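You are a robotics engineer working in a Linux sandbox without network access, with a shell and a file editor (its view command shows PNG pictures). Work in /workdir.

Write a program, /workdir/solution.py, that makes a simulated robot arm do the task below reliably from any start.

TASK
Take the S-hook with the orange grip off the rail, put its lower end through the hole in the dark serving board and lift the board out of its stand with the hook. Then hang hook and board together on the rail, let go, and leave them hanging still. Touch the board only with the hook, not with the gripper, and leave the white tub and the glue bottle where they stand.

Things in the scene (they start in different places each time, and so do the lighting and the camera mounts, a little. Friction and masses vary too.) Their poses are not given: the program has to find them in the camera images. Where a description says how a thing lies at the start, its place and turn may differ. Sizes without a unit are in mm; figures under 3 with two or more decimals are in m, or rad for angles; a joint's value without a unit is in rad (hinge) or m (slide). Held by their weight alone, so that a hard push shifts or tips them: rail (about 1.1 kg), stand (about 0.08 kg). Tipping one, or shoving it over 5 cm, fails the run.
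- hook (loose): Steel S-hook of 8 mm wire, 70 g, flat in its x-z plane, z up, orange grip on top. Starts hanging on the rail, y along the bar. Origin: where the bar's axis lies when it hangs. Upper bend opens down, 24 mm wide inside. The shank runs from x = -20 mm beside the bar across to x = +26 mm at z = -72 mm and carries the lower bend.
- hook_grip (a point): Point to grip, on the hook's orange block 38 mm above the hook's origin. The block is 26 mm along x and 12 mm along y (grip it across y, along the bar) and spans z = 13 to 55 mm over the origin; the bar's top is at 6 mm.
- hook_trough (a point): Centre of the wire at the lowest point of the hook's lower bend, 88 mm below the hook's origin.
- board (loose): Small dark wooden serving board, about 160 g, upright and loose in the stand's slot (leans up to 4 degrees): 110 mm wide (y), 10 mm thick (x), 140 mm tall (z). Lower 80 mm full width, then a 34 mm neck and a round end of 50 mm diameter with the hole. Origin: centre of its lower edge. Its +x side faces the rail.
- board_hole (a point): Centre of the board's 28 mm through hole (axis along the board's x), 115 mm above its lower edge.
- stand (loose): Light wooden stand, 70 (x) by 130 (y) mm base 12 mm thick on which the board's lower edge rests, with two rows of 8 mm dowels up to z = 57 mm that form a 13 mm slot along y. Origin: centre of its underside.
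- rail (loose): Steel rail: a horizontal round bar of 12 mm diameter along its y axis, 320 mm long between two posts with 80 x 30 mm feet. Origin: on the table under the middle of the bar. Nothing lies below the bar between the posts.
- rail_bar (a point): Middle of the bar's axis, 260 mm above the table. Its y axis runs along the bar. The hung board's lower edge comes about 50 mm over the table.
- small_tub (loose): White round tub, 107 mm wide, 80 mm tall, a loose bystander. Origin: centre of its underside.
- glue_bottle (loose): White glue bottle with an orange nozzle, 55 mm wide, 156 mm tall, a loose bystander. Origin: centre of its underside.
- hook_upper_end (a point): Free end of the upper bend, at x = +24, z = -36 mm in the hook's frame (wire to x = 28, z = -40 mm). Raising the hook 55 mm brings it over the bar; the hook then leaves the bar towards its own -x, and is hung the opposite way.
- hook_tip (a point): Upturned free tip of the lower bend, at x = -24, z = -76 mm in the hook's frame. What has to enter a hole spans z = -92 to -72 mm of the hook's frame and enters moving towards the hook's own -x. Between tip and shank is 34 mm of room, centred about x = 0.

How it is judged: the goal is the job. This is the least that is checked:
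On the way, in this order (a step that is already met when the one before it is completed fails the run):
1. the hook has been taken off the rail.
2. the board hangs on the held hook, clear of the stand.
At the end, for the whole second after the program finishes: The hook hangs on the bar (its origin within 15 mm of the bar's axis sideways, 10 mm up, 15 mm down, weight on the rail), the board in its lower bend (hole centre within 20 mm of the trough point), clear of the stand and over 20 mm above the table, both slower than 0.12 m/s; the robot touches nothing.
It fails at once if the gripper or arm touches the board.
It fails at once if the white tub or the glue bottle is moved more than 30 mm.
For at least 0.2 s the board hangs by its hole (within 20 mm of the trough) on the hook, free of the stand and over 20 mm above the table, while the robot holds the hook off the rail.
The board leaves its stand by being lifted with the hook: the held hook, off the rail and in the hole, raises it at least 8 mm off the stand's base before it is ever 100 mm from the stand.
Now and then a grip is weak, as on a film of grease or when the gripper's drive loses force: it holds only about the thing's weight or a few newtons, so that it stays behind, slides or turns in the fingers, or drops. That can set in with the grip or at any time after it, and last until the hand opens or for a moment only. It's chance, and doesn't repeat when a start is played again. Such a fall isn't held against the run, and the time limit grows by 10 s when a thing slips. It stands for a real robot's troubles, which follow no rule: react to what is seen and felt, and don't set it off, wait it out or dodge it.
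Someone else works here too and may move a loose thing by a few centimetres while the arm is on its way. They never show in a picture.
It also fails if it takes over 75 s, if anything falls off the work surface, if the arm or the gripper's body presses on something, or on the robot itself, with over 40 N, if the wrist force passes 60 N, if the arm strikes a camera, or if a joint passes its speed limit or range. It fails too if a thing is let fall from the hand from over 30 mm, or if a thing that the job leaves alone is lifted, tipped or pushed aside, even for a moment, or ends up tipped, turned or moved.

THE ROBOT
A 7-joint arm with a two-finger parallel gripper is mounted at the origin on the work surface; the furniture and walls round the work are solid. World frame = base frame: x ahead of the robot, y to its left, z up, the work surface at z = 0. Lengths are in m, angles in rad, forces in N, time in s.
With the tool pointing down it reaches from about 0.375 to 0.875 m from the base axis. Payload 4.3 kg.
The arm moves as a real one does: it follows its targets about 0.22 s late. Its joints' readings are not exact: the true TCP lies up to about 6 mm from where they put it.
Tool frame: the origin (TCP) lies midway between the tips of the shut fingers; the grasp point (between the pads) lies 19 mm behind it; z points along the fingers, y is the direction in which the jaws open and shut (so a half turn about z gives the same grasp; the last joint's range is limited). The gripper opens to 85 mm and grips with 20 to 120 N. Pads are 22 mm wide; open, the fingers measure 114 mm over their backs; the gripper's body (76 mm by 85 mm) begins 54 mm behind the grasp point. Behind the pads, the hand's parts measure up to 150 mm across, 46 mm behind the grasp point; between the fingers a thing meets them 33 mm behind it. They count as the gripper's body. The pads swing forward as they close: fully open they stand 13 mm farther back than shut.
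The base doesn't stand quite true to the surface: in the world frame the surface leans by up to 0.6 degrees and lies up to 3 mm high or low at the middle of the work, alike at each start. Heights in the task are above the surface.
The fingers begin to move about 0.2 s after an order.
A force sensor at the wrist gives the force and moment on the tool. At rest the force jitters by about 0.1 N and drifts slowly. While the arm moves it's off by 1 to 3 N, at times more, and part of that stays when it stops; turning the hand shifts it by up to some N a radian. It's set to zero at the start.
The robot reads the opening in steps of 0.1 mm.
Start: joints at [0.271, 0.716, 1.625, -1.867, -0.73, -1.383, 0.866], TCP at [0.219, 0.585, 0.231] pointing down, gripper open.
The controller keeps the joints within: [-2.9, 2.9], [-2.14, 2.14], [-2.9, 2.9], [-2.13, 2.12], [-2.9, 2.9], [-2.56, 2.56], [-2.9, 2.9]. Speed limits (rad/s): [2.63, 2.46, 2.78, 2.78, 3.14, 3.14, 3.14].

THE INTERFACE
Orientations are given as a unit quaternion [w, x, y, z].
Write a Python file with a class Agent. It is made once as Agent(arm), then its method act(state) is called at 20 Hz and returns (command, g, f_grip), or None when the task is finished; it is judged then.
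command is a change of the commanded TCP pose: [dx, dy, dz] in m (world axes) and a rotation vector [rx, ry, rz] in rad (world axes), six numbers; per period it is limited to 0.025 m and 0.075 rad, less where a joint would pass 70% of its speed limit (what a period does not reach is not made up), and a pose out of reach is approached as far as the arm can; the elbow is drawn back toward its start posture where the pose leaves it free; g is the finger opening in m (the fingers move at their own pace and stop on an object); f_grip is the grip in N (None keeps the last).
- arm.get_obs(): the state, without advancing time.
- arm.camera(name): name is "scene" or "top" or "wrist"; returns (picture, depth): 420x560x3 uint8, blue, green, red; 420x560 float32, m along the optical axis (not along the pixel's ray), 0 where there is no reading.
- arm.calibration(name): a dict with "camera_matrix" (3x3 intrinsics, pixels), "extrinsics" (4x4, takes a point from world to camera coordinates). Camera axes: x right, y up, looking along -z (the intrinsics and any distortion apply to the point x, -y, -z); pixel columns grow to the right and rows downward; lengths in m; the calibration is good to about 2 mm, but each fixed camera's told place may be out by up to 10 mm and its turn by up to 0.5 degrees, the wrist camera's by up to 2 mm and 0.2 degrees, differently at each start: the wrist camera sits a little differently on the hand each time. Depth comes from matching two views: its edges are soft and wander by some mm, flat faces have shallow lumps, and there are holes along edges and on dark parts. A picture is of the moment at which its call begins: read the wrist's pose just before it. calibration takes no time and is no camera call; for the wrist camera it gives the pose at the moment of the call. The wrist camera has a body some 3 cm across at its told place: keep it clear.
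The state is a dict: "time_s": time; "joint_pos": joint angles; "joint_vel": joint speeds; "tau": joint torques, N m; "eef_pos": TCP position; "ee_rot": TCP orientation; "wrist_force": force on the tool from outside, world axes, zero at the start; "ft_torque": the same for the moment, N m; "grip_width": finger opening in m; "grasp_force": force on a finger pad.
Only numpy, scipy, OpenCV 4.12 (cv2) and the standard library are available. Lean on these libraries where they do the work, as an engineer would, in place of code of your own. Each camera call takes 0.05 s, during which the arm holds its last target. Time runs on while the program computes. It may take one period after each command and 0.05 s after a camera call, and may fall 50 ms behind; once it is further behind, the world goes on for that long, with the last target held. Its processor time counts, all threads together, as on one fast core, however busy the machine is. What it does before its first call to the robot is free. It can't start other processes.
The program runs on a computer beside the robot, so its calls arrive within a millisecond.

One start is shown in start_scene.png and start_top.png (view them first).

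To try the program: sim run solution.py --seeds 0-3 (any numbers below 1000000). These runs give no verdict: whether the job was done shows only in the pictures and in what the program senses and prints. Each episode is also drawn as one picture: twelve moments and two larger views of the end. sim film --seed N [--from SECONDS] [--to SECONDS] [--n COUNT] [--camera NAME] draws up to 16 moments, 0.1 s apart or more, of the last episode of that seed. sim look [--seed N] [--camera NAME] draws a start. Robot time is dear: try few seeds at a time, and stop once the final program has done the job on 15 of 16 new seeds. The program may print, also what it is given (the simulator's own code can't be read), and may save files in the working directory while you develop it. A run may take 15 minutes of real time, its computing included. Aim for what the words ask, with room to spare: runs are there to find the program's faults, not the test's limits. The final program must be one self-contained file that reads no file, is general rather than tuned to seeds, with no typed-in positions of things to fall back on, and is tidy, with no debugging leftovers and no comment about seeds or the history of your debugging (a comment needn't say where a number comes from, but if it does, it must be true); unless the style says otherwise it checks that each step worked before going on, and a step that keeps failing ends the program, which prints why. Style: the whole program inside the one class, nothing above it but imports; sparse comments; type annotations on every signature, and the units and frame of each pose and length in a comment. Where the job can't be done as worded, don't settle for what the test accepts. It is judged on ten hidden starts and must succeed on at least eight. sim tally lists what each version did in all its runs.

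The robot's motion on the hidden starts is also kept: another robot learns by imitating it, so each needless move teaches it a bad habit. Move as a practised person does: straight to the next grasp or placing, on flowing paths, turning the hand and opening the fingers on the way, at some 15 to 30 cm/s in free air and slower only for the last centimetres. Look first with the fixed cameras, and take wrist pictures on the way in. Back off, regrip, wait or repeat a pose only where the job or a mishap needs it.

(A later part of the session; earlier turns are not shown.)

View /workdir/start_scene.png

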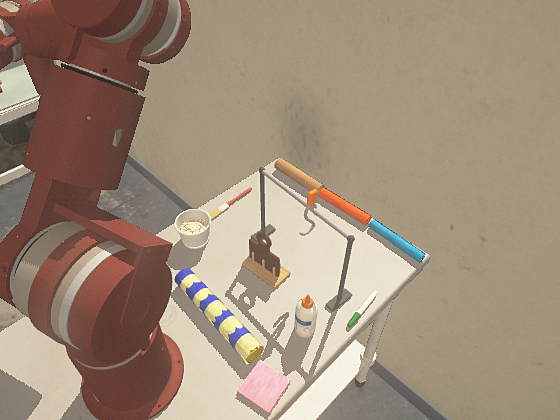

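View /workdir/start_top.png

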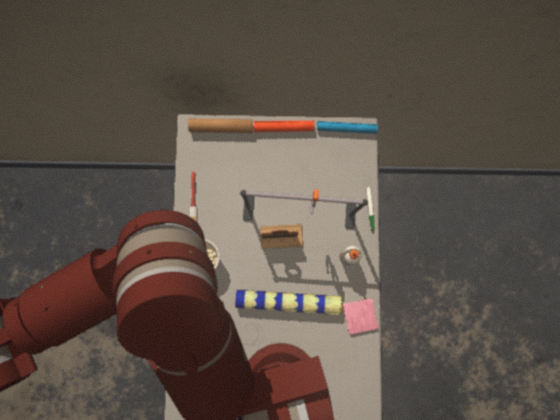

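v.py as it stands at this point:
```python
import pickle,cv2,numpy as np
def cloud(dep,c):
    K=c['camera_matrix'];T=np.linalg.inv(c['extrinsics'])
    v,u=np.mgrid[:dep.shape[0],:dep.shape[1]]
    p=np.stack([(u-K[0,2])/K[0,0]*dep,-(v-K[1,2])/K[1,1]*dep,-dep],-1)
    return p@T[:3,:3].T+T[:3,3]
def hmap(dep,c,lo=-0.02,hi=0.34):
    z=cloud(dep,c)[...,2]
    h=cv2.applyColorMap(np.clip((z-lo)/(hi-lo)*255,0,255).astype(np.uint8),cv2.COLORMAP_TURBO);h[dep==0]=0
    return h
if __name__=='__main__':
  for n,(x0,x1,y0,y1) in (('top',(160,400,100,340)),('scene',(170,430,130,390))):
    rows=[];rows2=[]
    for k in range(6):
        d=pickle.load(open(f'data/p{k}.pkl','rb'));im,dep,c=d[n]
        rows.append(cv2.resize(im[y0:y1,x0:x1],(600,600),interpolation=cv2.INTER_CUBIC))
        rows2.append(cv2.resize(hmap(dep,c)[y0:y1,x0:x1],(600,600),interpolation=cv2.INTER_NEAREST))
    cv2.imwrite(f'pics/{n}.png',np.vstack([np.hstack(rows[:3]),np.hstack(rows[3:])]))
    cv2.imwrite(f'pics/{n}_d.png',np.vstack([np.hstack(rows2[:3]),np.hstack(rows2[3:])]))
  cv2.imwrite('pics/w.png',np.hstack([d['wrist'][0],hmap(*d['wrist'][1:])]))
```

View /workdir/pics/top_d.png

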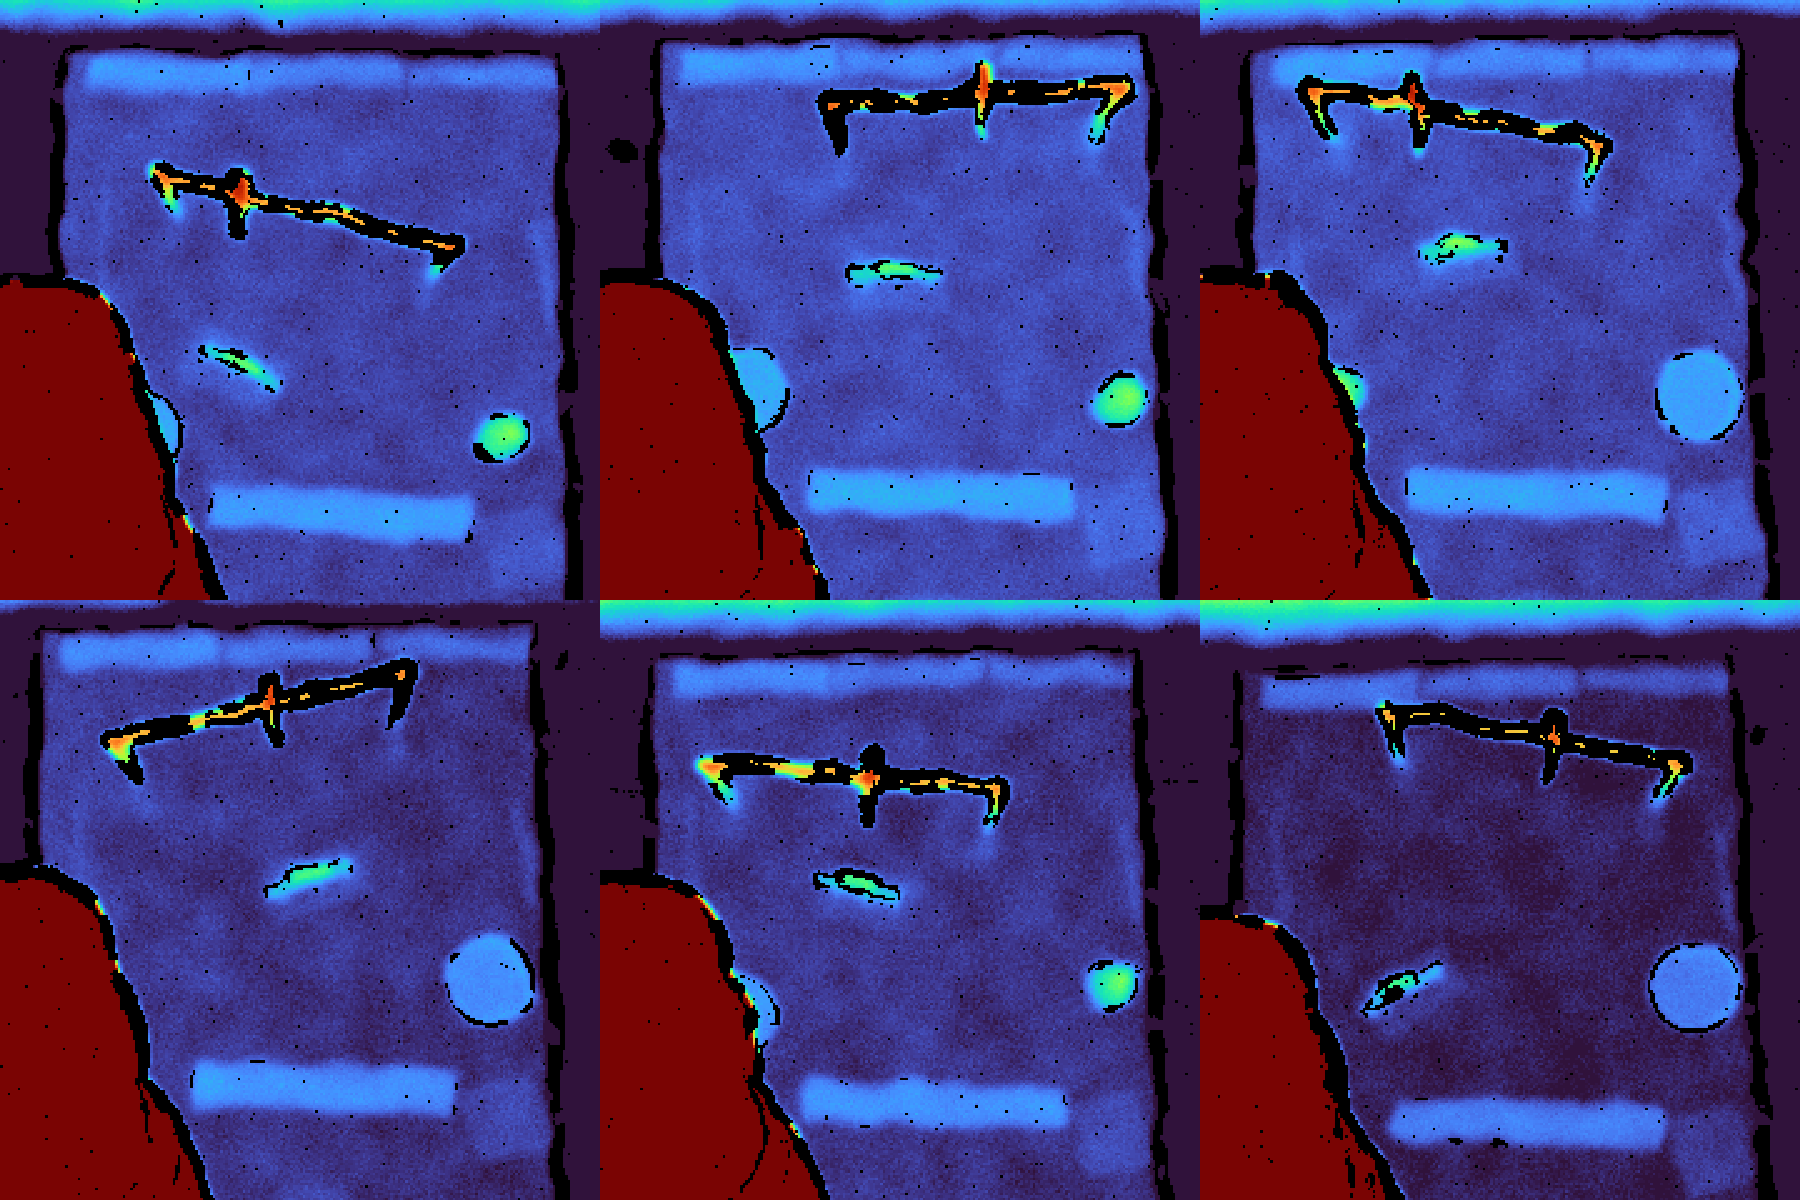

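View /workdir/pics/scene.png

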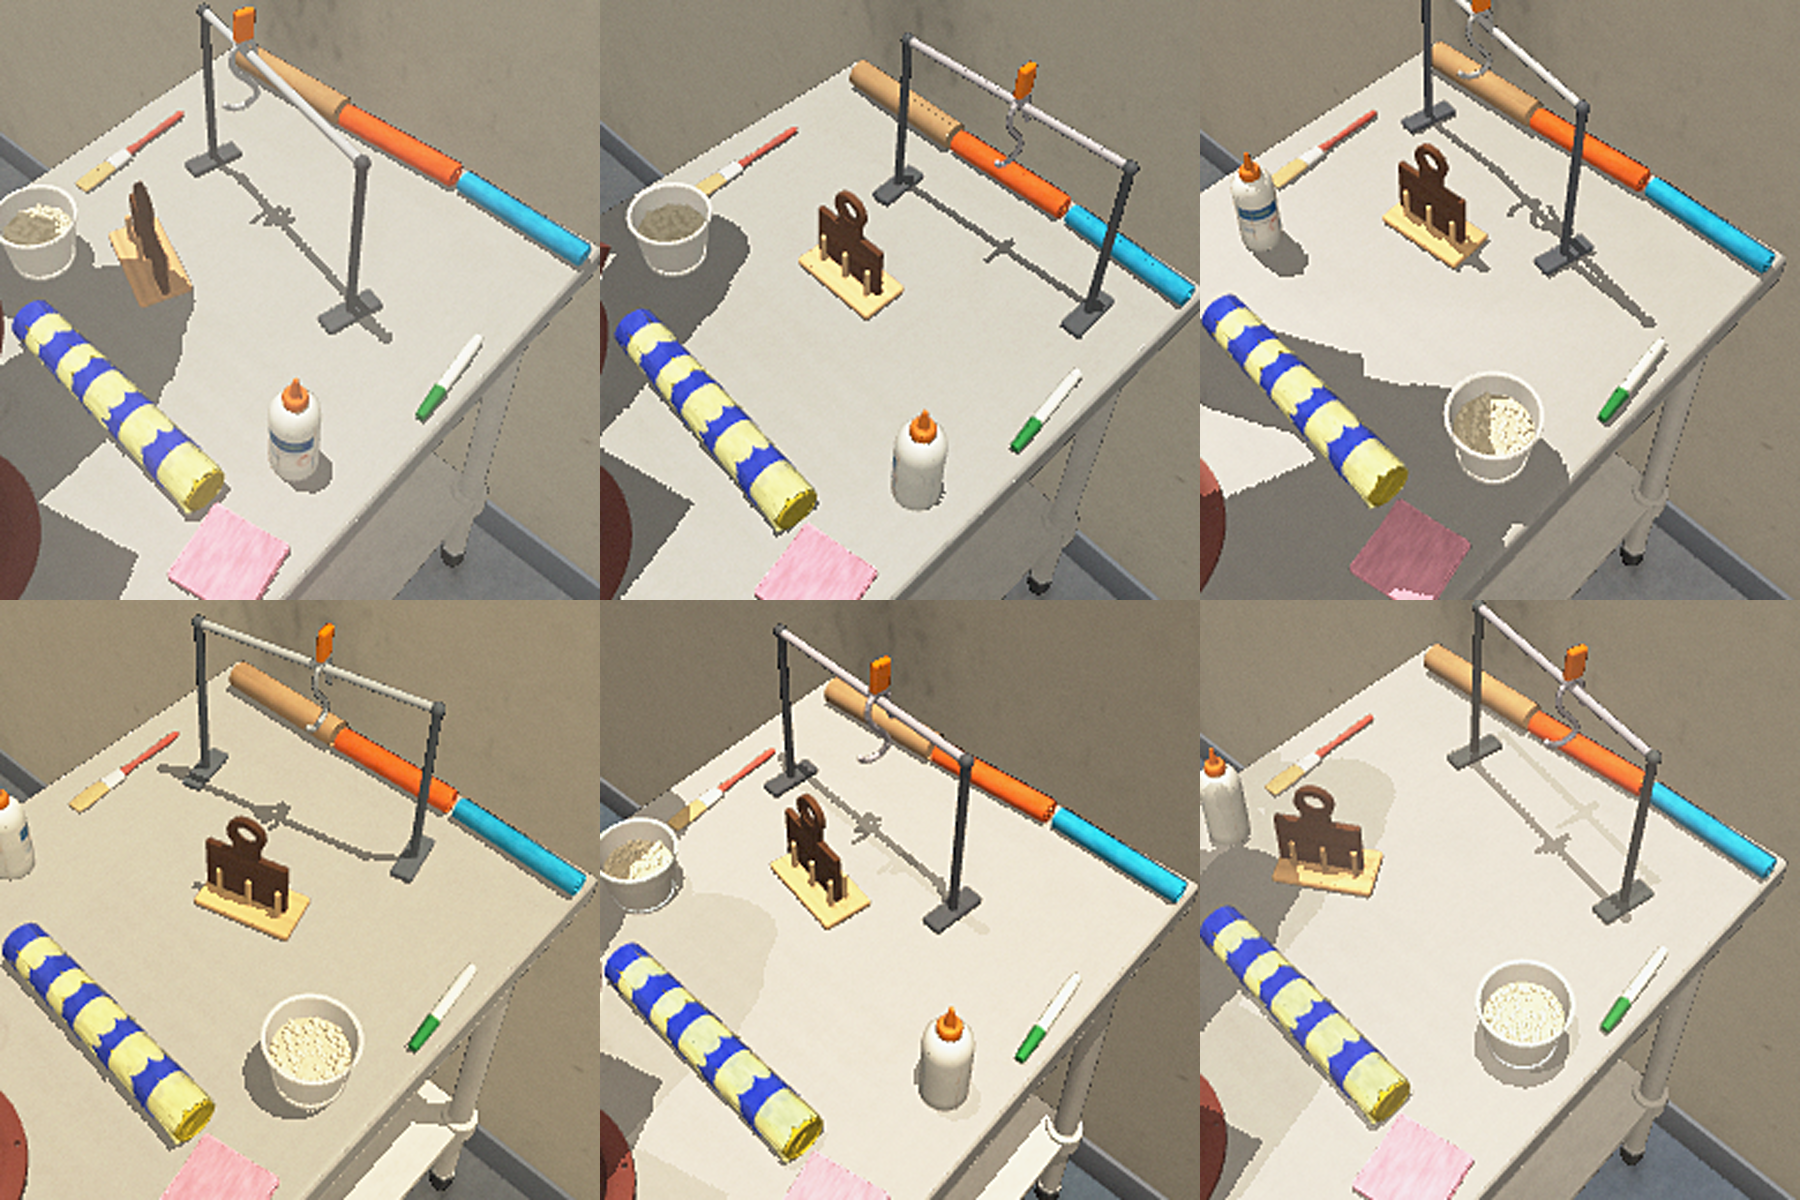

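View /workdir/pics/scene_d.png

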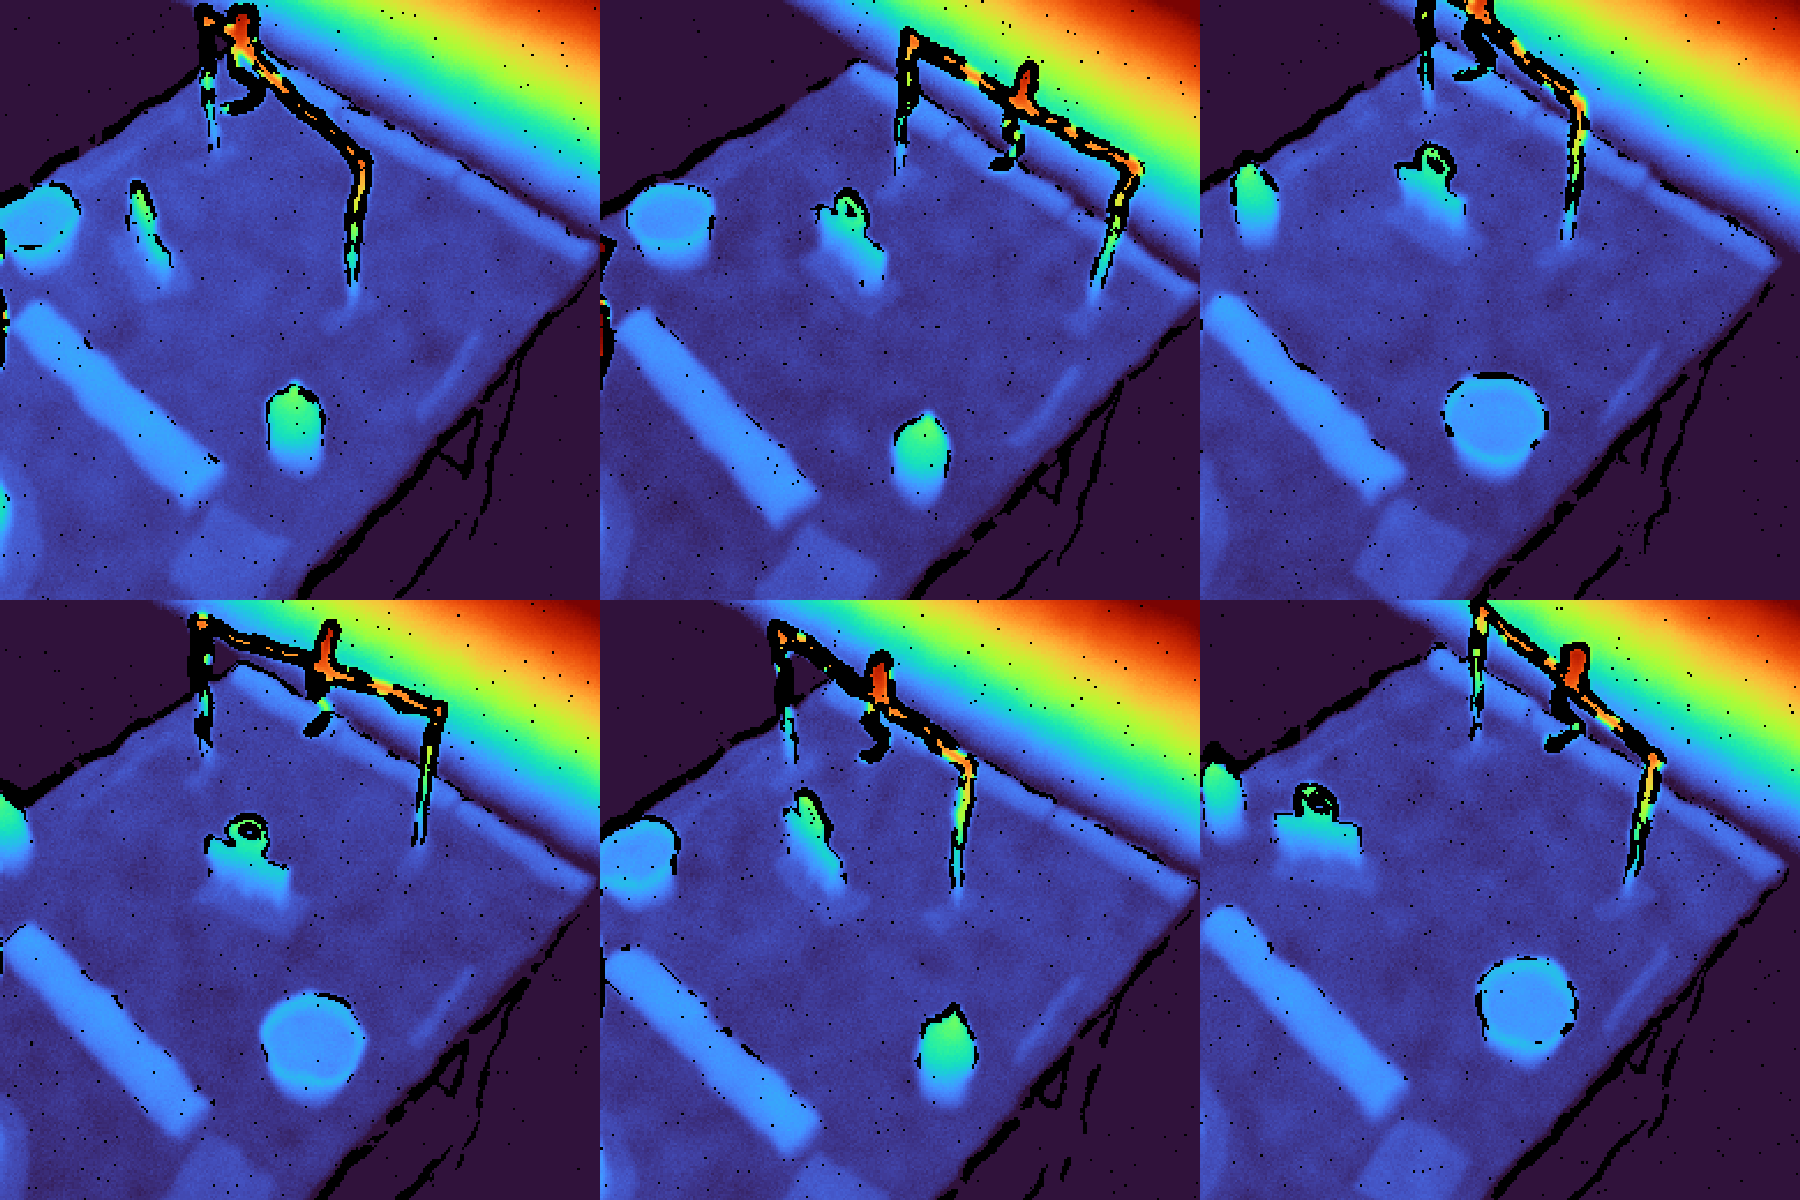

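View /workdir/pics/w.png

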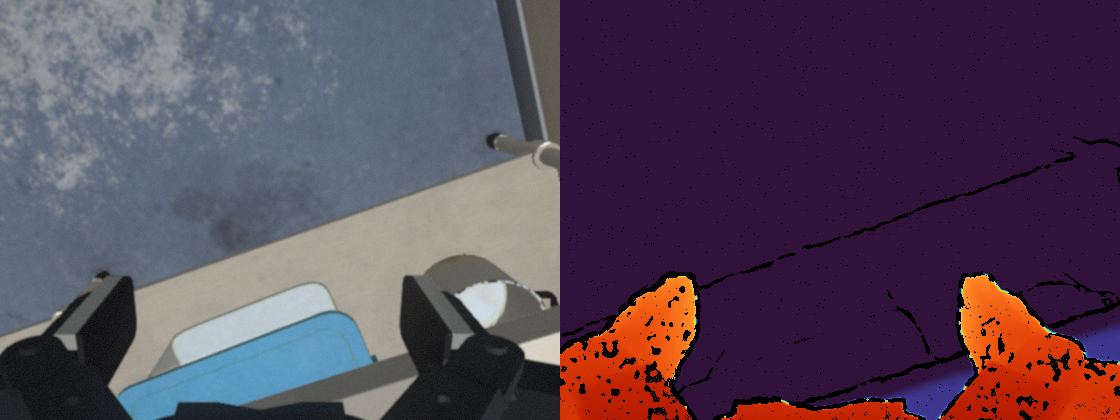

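```bash
cd /workdir; cat > c.py <<'E'
from v import *
np.set_printoptions(precision=4,suppress=True)
for k in range(6):
    d=pickle.load(open(f'data/p{k}.pkl','rb'))
    print('seed',k)
    for n in ('top','scene'):
        im,dep,c=d[n];P=cloud(dep,c);hsv=cv2.cvtColor(im,cv2.COLOR_BGR2HSV)
        ws=(dep>0)&(P[...,0]>0.33)&(P[...,0]<0.92)&(abs(P[...,1])<0.35)
        o=ws&(hsv[...,0]>5)&(hsv[...,0]<20)&(hsv[...,1]>150)&(hsv[...,2]>90)&(P[...,2]>0.22)&(P[...,2]<0.36)
        print(n,'orange',o.sum(),np.median(P[o],0),np.median(hsv[o],0))
        b=ws&(P[...,2]>0.22)&(P[...,2]<0.29)&(hsv[...,1]<70)
        l=cv2.fitLine(P[b][:,:2].astype(np.float32),cv2.DIST_HUBER,0.005,.01,.01).ravel()
        print('   bar',b.sum(),l,np.degrees(np.arctan(-l[0]/l[1])))
        b=ws&(P[...,2]>0.05)&(P[...,2]<0.16)&(hsv[...,1]>70)&(hsv[...,2]<130)&((hsv[...,0]<20)|(hsv[...,0]>170))
        print('   board',b.sum(),np.median(P[b],0),np.percentile(hsv[b],[10,50,90],axis=0).ravel())
        t=ws&(abs(P[...,2])<0.03)&(hsv[...,1]<50)
        print('   table',np.median(P[t][:,2]))
    print(np.linalg.inv(d['scene'][2]['extrinsics'])[:3,3],np.linalg.inv(d['top'][2]['extrinsics'])[:3,3])
E
python3 c.py
```

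```text
seed 0
top orange 22 [0.5788 0.0898 0.3012] [ 10. 204. 148.]
   bar 2870 [0.012  0.9999 0.8613 0.0091] -0.6872716
   board 161 [0.4089 0.0875 0.081 ] [  9. 118.  35.  12. 142.  60.  15. 167. 115.]
   table 0.0053598805096952695
scene orange 68 [0.5783 0.0935 0.2944] [ 12. 188. 188.]
   bar 4319 [ 0.0051  1.      0.858  -0.0442] -0.29021904
   board 204 [0.4019 0.0918 0.0832] [ 10.  72.  90.  13.  79.  96.  15.  90. 102.]
   table 0.00459061379147796
[-0.105  -0.5875  1.0144] [0.2883 0.0129 1.5708]
seed 1
top orange 39 [ 0.682  -0.0813  0.2754] [  9. 205. 201.]
   bar 2650 [ 0.0036  1.      0.8557 -0.0069] -0.20872125
   board 254 [0.5004 0.0483 0.0758] [  8.   72.   44.   11.  142.5  89.   19.  166.7 106. ]
   table 0.009378809233372198
scene orange 39 [ 0.6704 -0.0727  0.2899] [ 13. 224. 176.]
   bar 4475 [ 0.003  -1.      0.8572 -0.0434] 0.17199531
   board 417 [0.5015 0.0238 0.078 ] [  9.  113.   64.6  11.  129.   75.   13.  148.4  99.4]
   table 0.00024541472134365083
[-0.1001 -0.572   1.0237] [ 0.2876 -0.006   1.5904]
seed 2
top orange 24 [0.6728 0.1031 0.2939] [ 13.  196.5 246. ]
   bar 2634 [0.004  1.     0.8649 0.0005] -0.23162968
   board 230 [0.5415 0.0699 0.0907] [  8.  125.4  30.9  10.  155.   56.5  15.  179.1 118.1]
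   table 0.007000560460958649
scene orange 79 [0.6624 0.1132 0.2867] [ 13. 225. 180.]
   bar 4347 [ 0.0027 -1.      0.8533 -0.0453] 0.15226972
   board 390 [0.5301 0.068  0.0818] [  8.9 119.9  64.   11.  136.   73.   13.  158.2  86. ]
   table 0.002192880888912563
[-0.111  -0.5846  1.019 ] [ 0.2728 -0.0058  1.5963]
seed 3
top orange 17 [0.6467 0.0426 0.2782] [ 10. 207. 167.]
   bar 2036 [0.004  1.     0.8498 0.0056] -0.23033878
   board 695 [0.8493 0.0104 0.1034] [ 10.   71.   38.   17.   75.   78.   19.  167.6  85. ]
   table -0.0026467926073658887
scene orange 44 [0.6597 0.0305 0.2894] [ 13.  230.5 198. ]
   bar 4222 [ 0.0004 -1.      0.8622 -0.0494] 0.021847269
   board 495 [ 0.4938 -0.0028  0.0788] [  9.  121.   65.   11.  139.   72.   14.  161.  102.6]
   table 0.00048307382324219716
[-0.0871 -0.5679  1.0135] [0.2832 0.0038 1.563 ]
seed 4
top orange 7 [0.5876 0.0402 0.2835] [  8. 213. 123.]
   bar 2203 [ 0.0051  1.      0.8546 -0.0011] -0.29064253
   board 535 [0.854  0.0445 0.1031] [ 10.   71.   53.   16.   75.   67.   19.  170.   79.6]
   table -0.00230985610401091
scene orange 69 [0.5926 0.0425 0.2915] [ 12. 228. 161.]
   bar 4441 [ 0.0081 -1.      0.8569 -0.0443] 0.4654817
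   board 353 [0.4983 0.0617 0.081 ] [  7.  107.   44.   11.  134.   57.   14.  170.   97.8]
   table 0.0015212939582779361
[-0.0962 -0.5573  1.0143] [0.2617 0.0007 1.5889]
seed 5
top orange 8 [ 0.6454 -0.055   0.2607] [ 10.  197.  128.5]
   bar 2752 [0.0062 1.     0.8524 0.0009] -0.35504436
   board 101 [0.3996 0.1195 0.0716] [  8. 104.  34.  10. 158.  71.  15. 179. 101.]
   table -0.012915226694427462
scene orange 81 [ 0.6451 -0.0511  0.291 ] [ 11. 191. 161.]
   bar 4304 [ 0.0065 -1.      0.8525 -0.0462] 0.3717305
   board 419 [0.3926 0.1272 0.0764] [  9.   84.   88.   11.   92.   95.   13.  102.2 101. ]
   table 0.00082684430012403
[-0.0942 -0.5625  1.0387] [0.2862 0.0014 1.5579]
```

```bash
cd /workdir; cat > probe2.py <<'E'
import numpy as np, pickle, cv2
from scipy.spatial.transform import Rotation as Rot
def down(yaw,tilt=0.0):
    return Rot.from_euler('z',yaw)*Rot.from_euler('y',tilt)*Rot.from_euler('x',np.pi)
class Agent:
    def __init__(self, arm):
        self.arm=arm; s=arm.get_obs(); self.p=s['eef_pos'].copy(); self.R=Rot.from_quat(s['ee_rot'],scalar_first=True)
        self.g=0.05; self.log=[]; self.pics=[]; self.gen=self.run()
    def act(self,s):
        self.s=s; self.log.append((s,self.p.copy(),self.R.as_quat()))
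        try: c=next(self.gen)
        except StopIteration:
            pickle.dump((self.log,self.pics),open('/workdir/data/m0.pkl','wb')); return None
        return c,self.g,60
    def snap(self,tag,n='wrist'):
        s=self.arm.get_obs();c=self.arm.calibration(n);im,d=self.arm.camera(n);self.pics.append((tag,n,s,c,im,d))
    def move(self,p,R,T,wait=10):
        p0,R0=self.p.copy(),self.R; rv=(R*R0.inv()).as_rotvec(); n=int(T*20)
        for i in range(1,n+1):
            u=i/n;u=u*u*(3-2*u)
            pn=p0+(np.array(p)-p0)*u;Rn=Rot.from_rotvec(rv*u)*R0
            c=np.r_[pn-self.p,(Rn*self.R.inv()).as_rotvec()];self.p,self.R=pn,Rn
            yield c
        for i in range(wait): yield np.zeros(6)
    def run(self):
        h=np.array([0.655,0.036,0.26]);yaw=np.radians(13)
        yield from self.move([0.5,0.25,0.42],down(0.5),2.0); self.snap('a')
        yield from self.move(h+[-0.03,0.04,0.17],down(yaw),1.2); self.snap('b')
        yield from self.move(h+[0,0,0.12],down(yaw),0.8); self.snap('c')
        yield from self.move(h+[0,0,0.075],down(yaw),0.8); self.snap('d')
        yield from self.move(h+[-0.08,0,0.1],down(yaw),0.8); self.snap('e')
        yield from self.move([0.55,0.02,0.3],down(yaw),1.0); self.snap('f')
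        yield from self.move([0.55,0.02,0.24],down(yaw),1.0); self.snap('g')
        yield from self.move([0.55,0.02,0.38],down(yaw),1.0,0)
        yield from self.move(h+[-0.06,0.14,0.09],down(yaw+np.pi/2-0.1,0.6),2.5); self.snap('side')
        yield from self.move(h+[-0.07,0.16,0.04],down(yaw+np.pi/2,0.9),1.5); self.snap('side2')
        yield from self.move(h+[-0.06,0.14,0.12],down(yaw+np.pi/2,0.6),1.5)
E
sim run probe2.py --seeds 3; cat > s.py <<'E'
from v import *
import sys
log,pics=pickle.load(open(sys.argv[1],'rb'))
t=[]
for tag,n,s,c,im,d in pics:
    im=im.copy();cv2.putText(im,tag,(5,20),0,0.7,(0,255,0),2);t.append(np.vstack([im,hmap(d,c)]))
while len(t)%3:t.append(t[0]*0)
for i in range(0,len(t),3):cv2.imwrite(f'pics/s{i//3}.png',np.hstack(t[i:i+3]))
E
python3 s.py data/m0.pkl; ls pics
```

```text
seed 3: ran (20.85 s)
  peaks (forces smoothed over 0.04 s; joint_speed as a share of its limit): {'wrist_N': 1.05, 'joint_speed': 0.36}
seed 3 drawn, picture: /workdir/pics/film_7_3.png
1 run
film_7_3.png
s0.png
s1.png
s2.png
scene.png
scene_d.png
top.png
top_d.png
w.png
```

View /workdir/pics/film_7_3.png

View /workdir/pics/s0.png

View /workdir/pics/s1.png

View /workdir/pics/s2.png

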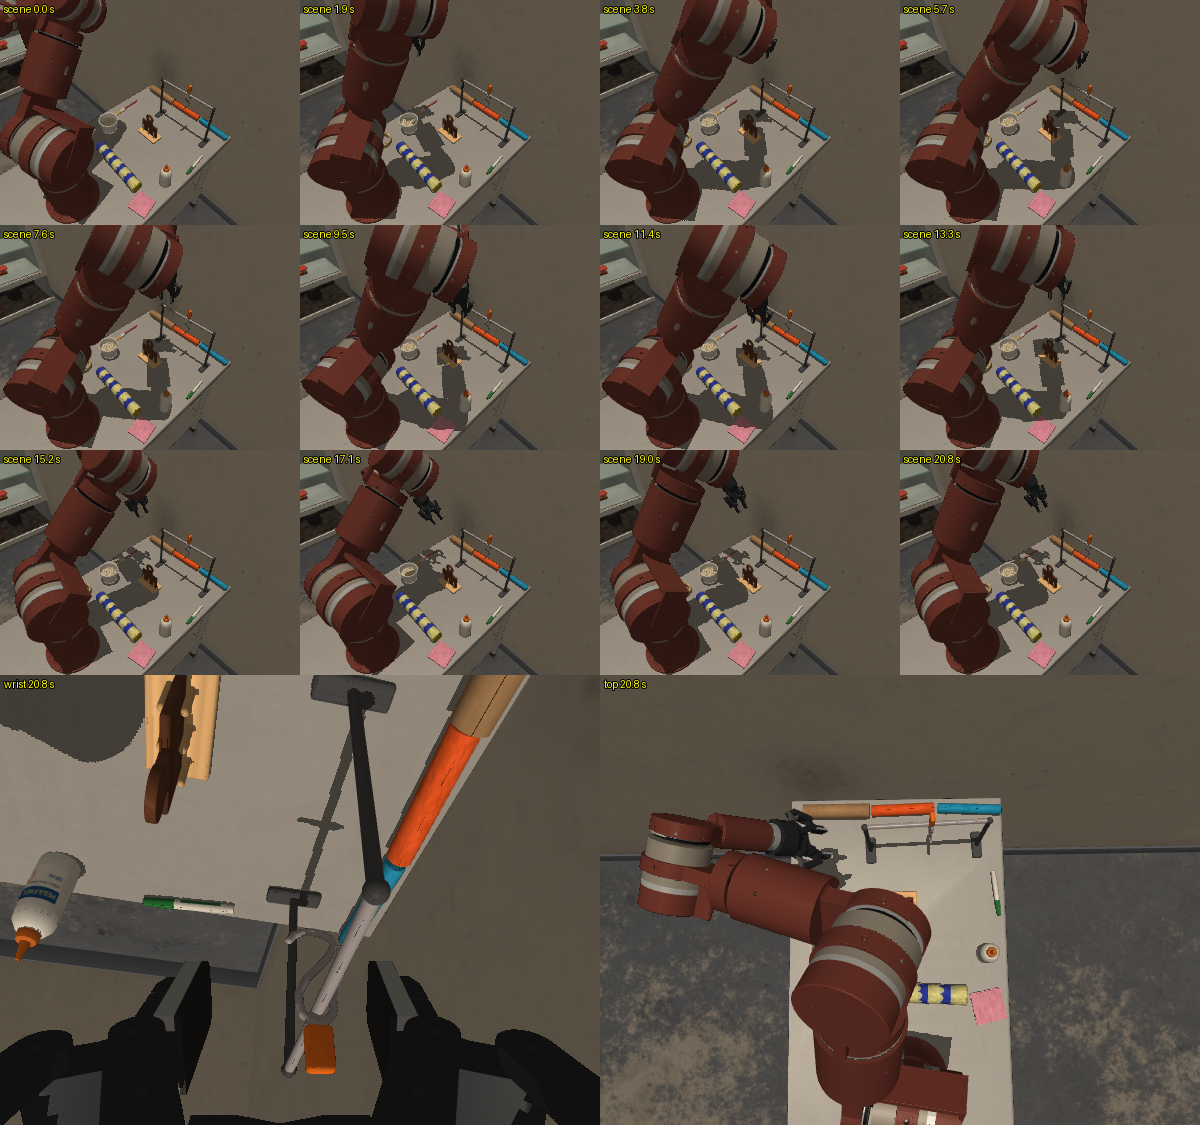

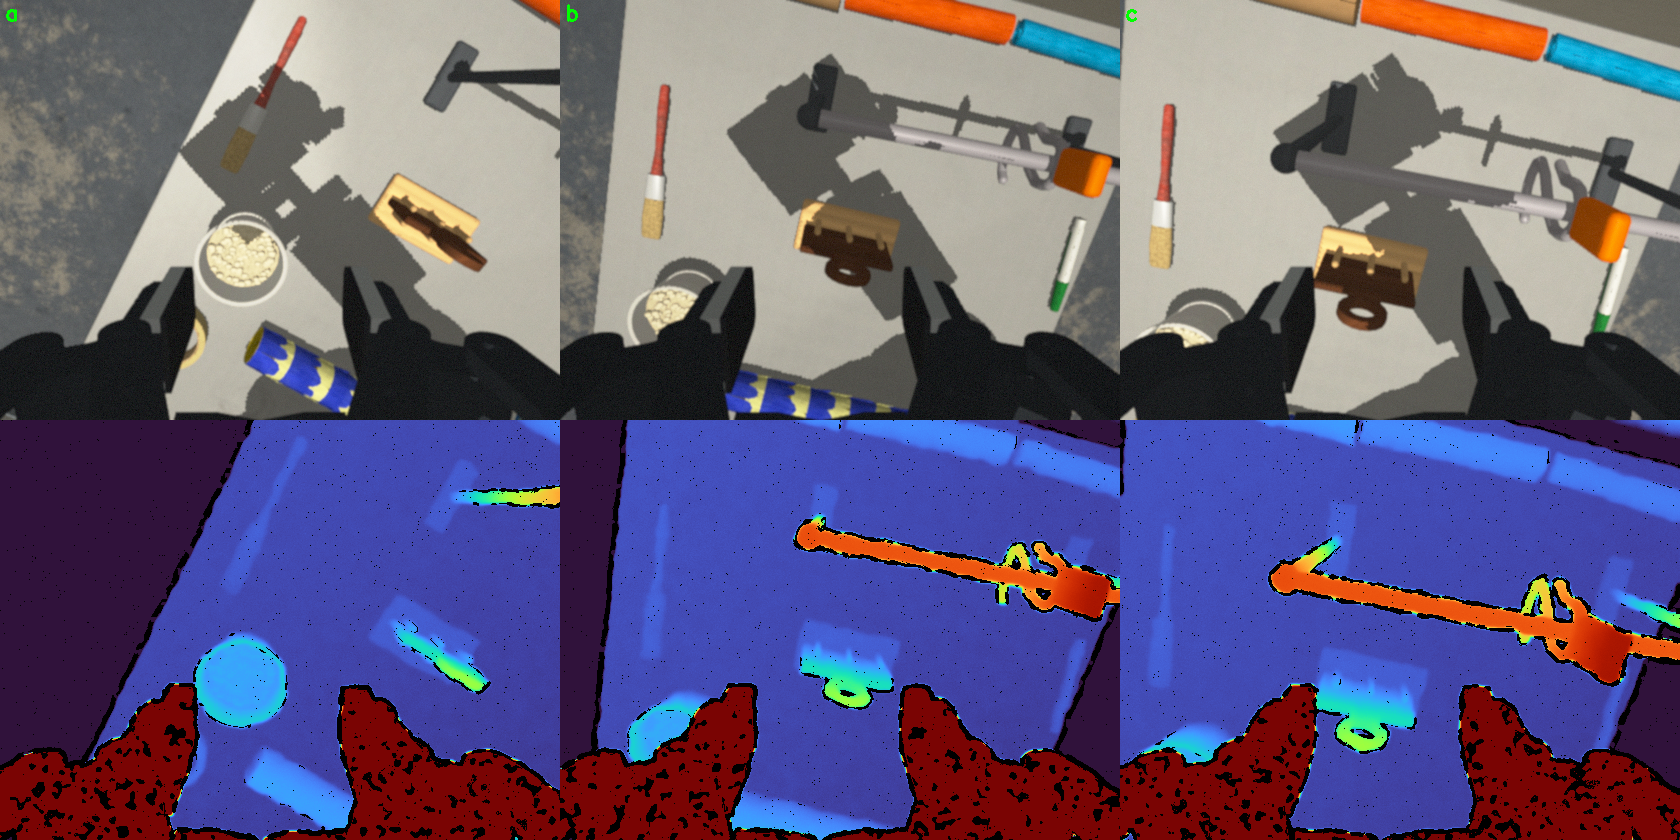

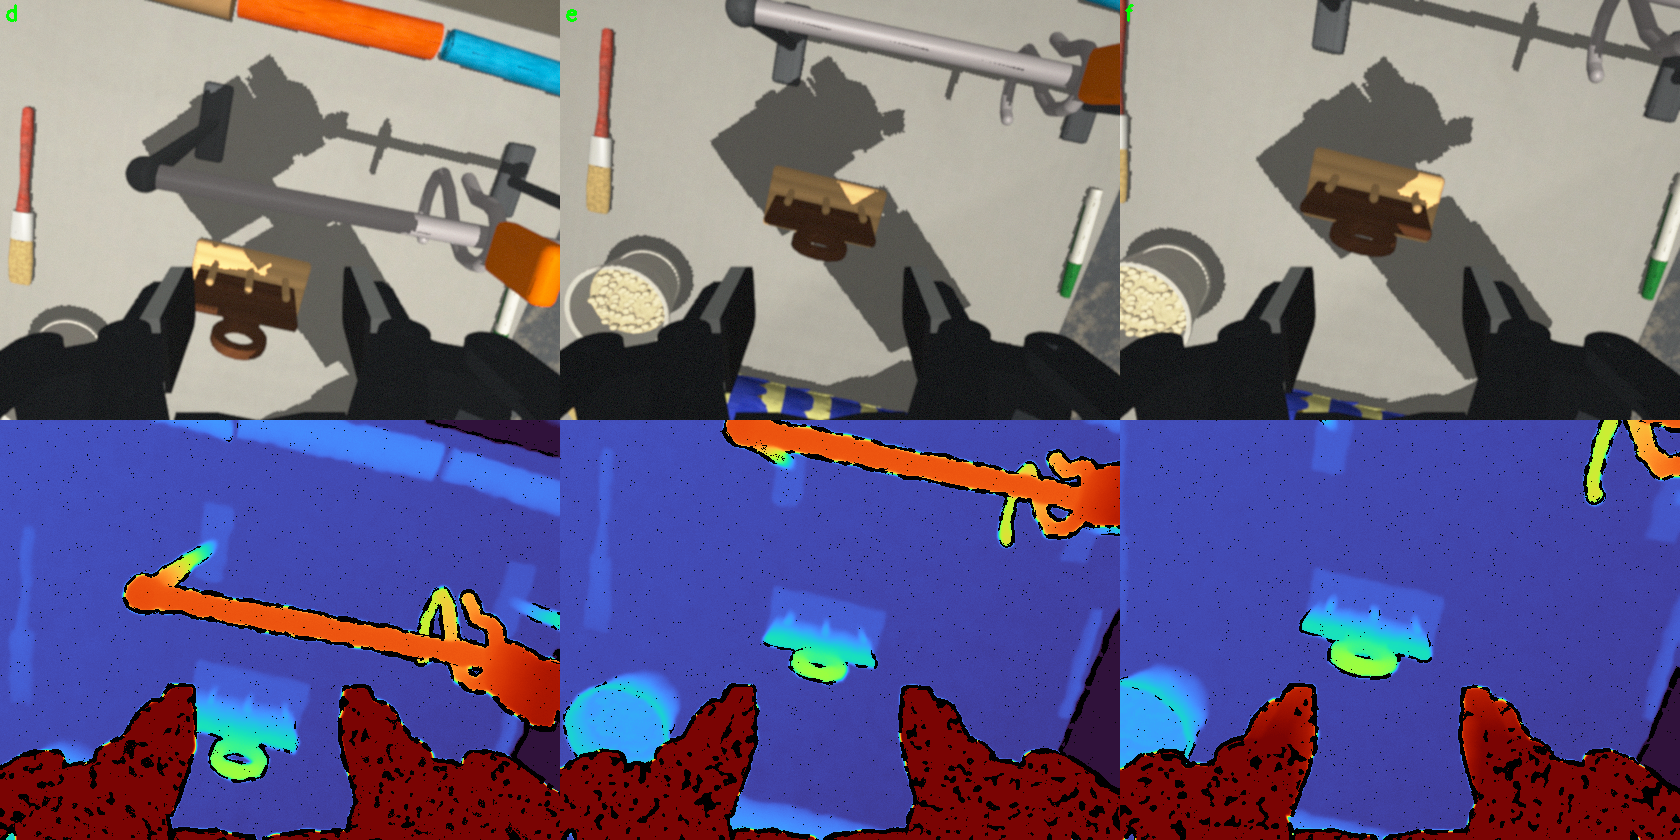

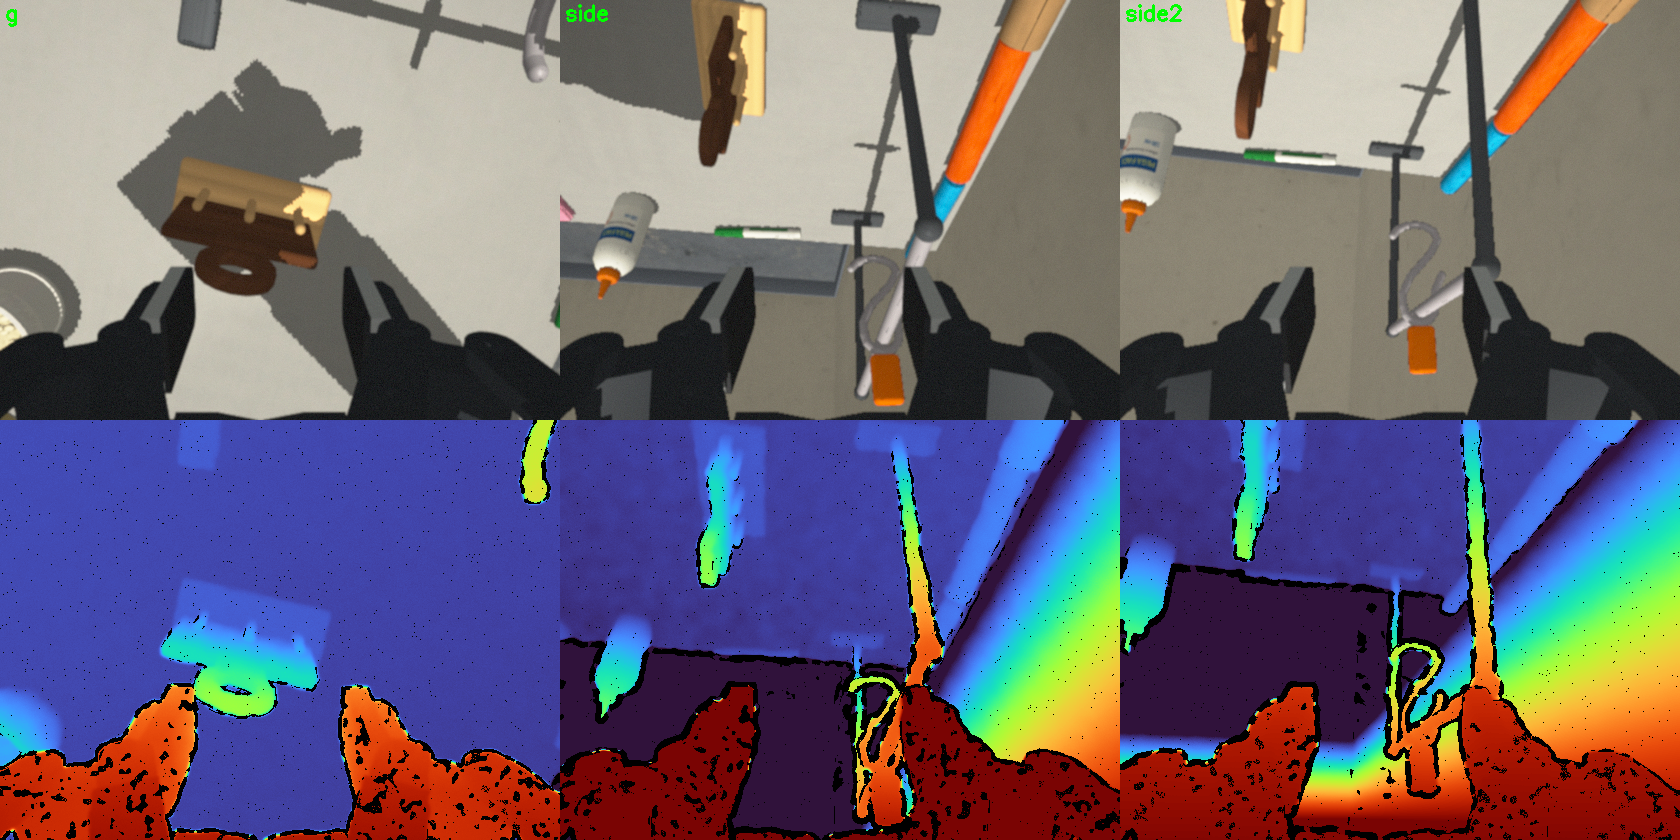

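```bash
cd /workdir; cat > h.py <<'E'
from v import *
from scipy.spatial.transform import Rotation as Rot
np.set_printoptions(precision=4,suppress=True,linewidth=160)
log,pics=pickle.load(open('data/m0.pkl','rb'))
print(pics[0][3].keys())
allp=[]
for tag,n,s,c,im,d in pics:
    P=cloud(d,c);hsv=cv2.cvtColor(im,cv2.COLOR_BGR2HSV)
    R=Rot.from_quat(s['ee_rot'],scalar_first=True).as_matrix();T=np.linalg.inv(c['extrinsics'])
    ok=cv2.erode((d>0).astype(np.uint8),np.ones((3,3)))>0
    loc=(P-s['eef_pos'])@R
    ok&=loc[...,2]>0.003
    b=ok&(abs(P[...,2]-0.262)<0.008)&(P[...,0]>0.6)&(P[...,0]<0.8)&(abs(P[...,1]-0.015)<0.04)
    t=ok&(abs(P[...,2])<0.008)
    A=np.c_[P[t][:,:2]-[0.55,0],np.ones(t.sum())]
    pl=np.linalg.lstsq(A,P[t][:,2],rcond=None)[0]
    o=ok&(hsv[...,0]>5)&(hsv[...,0]<20)&(hsv[...,1]>150)&(P[...,2]>0.25)
    print(tag,R.T@(T[:3,3]-s['eef_pos']),'plane',pl,np.std(A@pl-P[t][:,2]),end=' ')
    if b.sum()>50: print('bar',cv2.fitLine(P[b].astype(np.float32),cv2.DIST_HUBER,0.005,.01,.01).ravel(),np.percentile(P[b][:,2],95),end=' ')
    if o.sum()>50: print(np.percentile(P[o],[1,99],axis=0).ravel(),np.median(hsv[o],0),end='')
    print()
    allp.append(P[ok&(P[...,2]>0.15)&(P[...,2]<0.33)&(P[...,0]>0.6)&(P[...,0]<0.8)])
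pickle.dump(allp,open('data/allp.pkl','wb'))
t=np.array([l[0]['time_s'] for l in log]);p=np.array([l[0]['eef_pos'] for l in log]);c=np.array([l[1] for l in log])
for i in range(0,90,2):print(round(t[i],2),c[i],(p[i]-c[i])*1000,log[i][0]['wrist_force'],log[i][0]['grip_width'])
print([l[0]['joint_pos'] for l in log[100:250:40]])
E
python3 h.py
```

```text
dict_keys(['camera_matrix', 'extrinsics'])
a [ 0.0696  0.0042 -0.1419] plane [0.0056 0.0112 0.0047] 0.0010482943647439696 
b [ 0.0695  0.0042 -0.1419] plane [0.008  0.0106 0.006 ] 0.0011523430221316287 bar [-0.0243  0.9996 -0.0107  0.6728  0.0127  0.2675] 0.26989808893997913 [ 0.6648 -0.0771  0.2805  0.6875 -0.061   0.3208] [ 14. 255. 122.]
c [ 0.0695  0.0042 -0.1419] plane [0.0081 0.0106 0.006 ] 0.0011790830255534435 bar [-0.0135  0.9999  0.0009  0.6743  0.0051  0.2678] 0.2698899526749798 [ 0.6653 -0.0762  0.2815  0.6895 -0.0619  0.3209] [ 14. 255. 136.]
d [ 0.0696  0.0042 -0.1419] plane [0.0085 0.0109 0.0059] 0.000977665717918949 bar [-0.0173  0.9998 -0.0078  0.6763 -0.0025  0.2689] 0.26994054778590915 [ 0.6641 -0.0736  0.2796  0.6891 -0.0624  0.3205] [ 14. 255. 139.]
e [ 0.0695  0.0042 -0.1419] plane [0.0089 0.0108 0.0059] 0.000956201842925432 bar [-0.0388  0.9991 -0.0143  0.6699  0.0117  0.2678] 0.2699070960949364 [ 0.6631 -0.0713  0.2805  0.6861 -0.0625  0.3119] [ 13. 255. 118.]
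f [ 0.0695  0.0042 -0.1419] plane [0.0087 0.011  0.0057] 0.0008733794367681927 
g [ 0.0696  0.0042 -0.1419] plane [0.009  0.0116 0.0055] 0.0007842403762049442 
side [ 0.0696  0.0042 -0.1419] plane [0.0097 0.0134 0.0021] 0.001851509718957444 bar [-0.1028  0.9947  0.0009  0.6658 -0.0001  0.2665] 0.26849808960810145 [ 0.6606 -0.0755  0.2749  0.6839 -0.059   0.3148] [ 14. 255. 153.]
side2 [ 0.0696  0.0042 -0.1419] plane [ 0.0114  0.0007 -0.0008] 0.0023696122153568696 bar [-0.0324  0.9994  0.0107  0.6632  0.015   0.2632] 0.2660737285230308 [ 0.6614 -0.0833  0.2727  0.6855 -0.06    0.3107] [ 14. 255. 170.]
0.0 [0.2194 0.585  0.2309] [0. 0. 0.] [0. 0. 0.] 0.08536500000000001
0.1 [0.2214 0.5826 0.2323] [-2.0403  2.4381 -1.365 ] [-0.0771 -0.0159 -0.0555] 0.08536500000000001
0.2 [0.2273 0.5756 0.2362] [-7.5219  9.2656 -5.2467] [-0.4483  0.0262  0.704 ] 0.08536500000000001
0.3 [0.2365 0.5646 0.2424] [-13.7201  17.8943  -9.8146] [-0.996   1.1489 -1.673 ] 0.073185
0.4 [0.2486 0.5501 0.2506] [-20.7776  25.0834 -13.8184] [-0.7281  0.7574 -0.9047] 0.05901
0.5 [0.2633 0.5326 0.2604] [-26.5847  31.6439 -17.1503] [-1.8592 -1.6279  0.2195] 0.050085000000000005
0.6 [0.28   0.5126 0.2717] [-30.8342  37.3407 -20.087 ] [-0.8688  1.8193  0.787 ] 0.049980000000000004
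0.7 [0.2985 0.4906 0.2842] [-34.5505  42.3648 -22.6714] [ 0.2816  1.4352 -0.1356] 0.049980000000000004
0.8 [0.3182 0.4671 0.2975] [-37.5611  46.3206 -24.7356] [-0.8633  1.2683 -2.8655] 0.049980000000000004
0.9 [0.3387 0.4425 0.3113] [-39.8009  49.3848 -26.2317] [ 0.6115  2.3677 -1.8731] 0.049980000000000004
1.0 [0.3597 0.4175 0.3255] [-41.4404  52.6619 -27.1725] [-0.4396  0.9825 -1.1068] 0.049980000000000004
1.1 [0.3807 0.3925 0.3396] [-42.4073  53.209  -28.6758] [ 1.2054  0.7825 -1.7295] 0.049980000000000004
1.2 [0.4012 0.3679 0.3534] [-42.7744  50.1454 -30.6345] [-0.3463 -0.6689 -1.5649] 0.049980000000000004
1.3 [0.4209 0.3444 0.3667] [-41.7484  48.5392 -30.3918] [-0.0779 -1.2848 -0.5887] 0.049980000000000004
1.4 [0.4394 0.3224 0.3792] [-39.5141  46.6687 -28.7899] [ 0.2398 -1.1106 -0.6612] 0.049980000000000004
1.5 [0.4562 0.3023 0.3905] [-36.6568  43.4171 -26.8909] [-1.2092  0.0355 -2.4302] 0.049980000000000004
1.6 [0.4708 0.2848 0.4003] [-33.0943  38.9257 -24.617 ] [-0.8412 -1.8156  2.7567] 0.049980000000000004
1.7 [0.483  0.2704 0.4085] [-28.6559  33.4085 -21.5574] [ 1.3571 -0.321   2.0623] 0.049980000000000004
1.8 [0.4921 0.2594 0.4147] [-23.9061  27.2743 -17.5111] [ 0.8094 -1.573  -0.4152] 0.049980000000000004
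1.9 [0.498  0.2524 0.4186] [-19.4843  21.4582 -12.2768] [ 0.3927 -1.7144 -2.079 ] 0.049980000000000004
2.0 [0.5  0.25 0.42] [-12.5711  14.2899  -6.4779] [-0.4026 -0.0033  0.9776] 0.049980000000000004
2.1 [0.5  0.25 0.42] [-5.0263  6.9446 -2.4616] [-0.7732 -0.9891  0.2468] 0.049980000000000004
2.2 [0.5  0.25 0.42] [-2.1304  3.1794 -1.2019] [ 0.1119 -0.1734 -0.5633] 0.049980000000000004
2.3 [0.5  0.25 0.42] [-1.6885  1.7961 -0.9805] [ 0.2683 -0.4571 -0.3612] 0.049980000000000004
2.4 [0.5  0.25 0.42] [-1.2233  0.9733 -0.7195] [-0.2166 -0.624   0.2291] 0.049980000000000004
2.5 [0.5  0.25 0.42] [-0.5961  0.465  -0.3139] [-0.0392 -0.7767 -0.6982] 0.049980000000000004
2.65 [0.5025 0.2466 0.4202] [-2.3064  3.1027 -0.3397] [ 0.1642 -0.0373 -0.8371] 0.049980000000000004
2.75 [0.5093 0.2371 0.4207] [-8.4647 11.6309 -0.7708] [-0.0284 -0.0896 -0.5463] 0.049980000000000004
2.85 [0.5195 0.2228 0.4216] [-16.0771  22.4356  -0.9001] [ 0.6028 -0.1447 -0.2938] 0.049980000000000004
2.95 [0.5324 0.2049 0.4226] [-22.856   32.7707  -0.4401] [-1.1769 -0.2179 -1.1137] 0.049980000000000004
3.05 [0.547  0.1845 0.4238] [-27.0264  38.9905  -0.7226] [-1.0913 -1.2715 -0.4991] 0.049980000000000004
3.15 [0.5625 0.163  0.425 ] [-29.0512  41.3727  -1.595 ] [-1.6459  0.7593 -0.6545] 0.049980000000000004
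3.25 [0.578  0.1415 0.4262] [-29.845   42.0904  -2.1086] [ 0.7106 -1.6727 -1.5005] 0.049980000000000004
3.35 [0.5926 0.1211 0.4274] [-29.3722  41.6355  -2.0096] [-0.3832 -1.6587 -1.4878] 0.049980000000000004
3.45 [0.6055 0.1032 0.4284] [-27.264   39.1166  -1.6772] [-1.7747  0.198  -0.6699] 0.049980000000000004
3.55 [0.6157 0.0889 0.4293] [-23.3625  33.9517  -1.3344] [-1.2071  2.0195  0.0574] 0.049980000000000004
3.65 [0.6225 0.0794 0.4298] [-17.5718  25.227   -0.9643] [ 1.2292 -1.5388  0.3767] 0.049980000000000004
3.75 [0.625 0.076 0.43 ] [-10.0025  13.413   -0.4773] [-0.1483 -0.9666  0.1327] 0.049980000000000004
3.85 [0.625 0.076 0.43 ] [-3.6438  4.2976 -0.0786] [-0.116  -1.5607 -0.5096] 0.049980000000000004
3.95 [0.625 0.076 0.43 ] [-1.2022  1.5649  0.1758] [ 0.5129 -0.5741 -0.299 ] 0.049980000000000004
4.05 [0.625 0.076 0.43 ] [-0.9404  1.6373  0.0282] [-0.1689 -0.388  -0.1482] 0.049980000000000004
4.15 [0.625 0.076 0.43 ] [-0.8301  1.4322 -0.3398] [ 0.1113 -0.431  -0.5234] 0.049980000000000004
4.25 [0.625 0.076 0.43 ] [-0.4092  0.4651 -0.4537] [ 0.0966 -0.5303 -0.3315] 0.049980000000000004
4.4 [0.6263 0.0743 0.4279] [-1.3079  0.9171  2.2313] [-0.1505 -0.6875 -0.0341] 0.049980000000000004
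4.5 [0.6297 0.0698 0.4222] [-4.6853  4.8848  7.8937] [-0.4829 -0.2174 -0.063 ] 0.049980000000000004
[array([-0.8478,  0.626 ,  1.7098, -1.5132, -0.6227, -1.699 ,  0.5773]), array([-0.8459,  0.659 ,  1.6528, -1.6064, -0.6578, -1.5925,  0.5858]), array([-1.1447,  0.4965,  1.8799, -1.9359, -0.4793, -1.3918,  0.6404]), array([-1.0833,  0.5633,  1.7801, -2.0686, -0.5822, -1.2584,  0.7056])]
```

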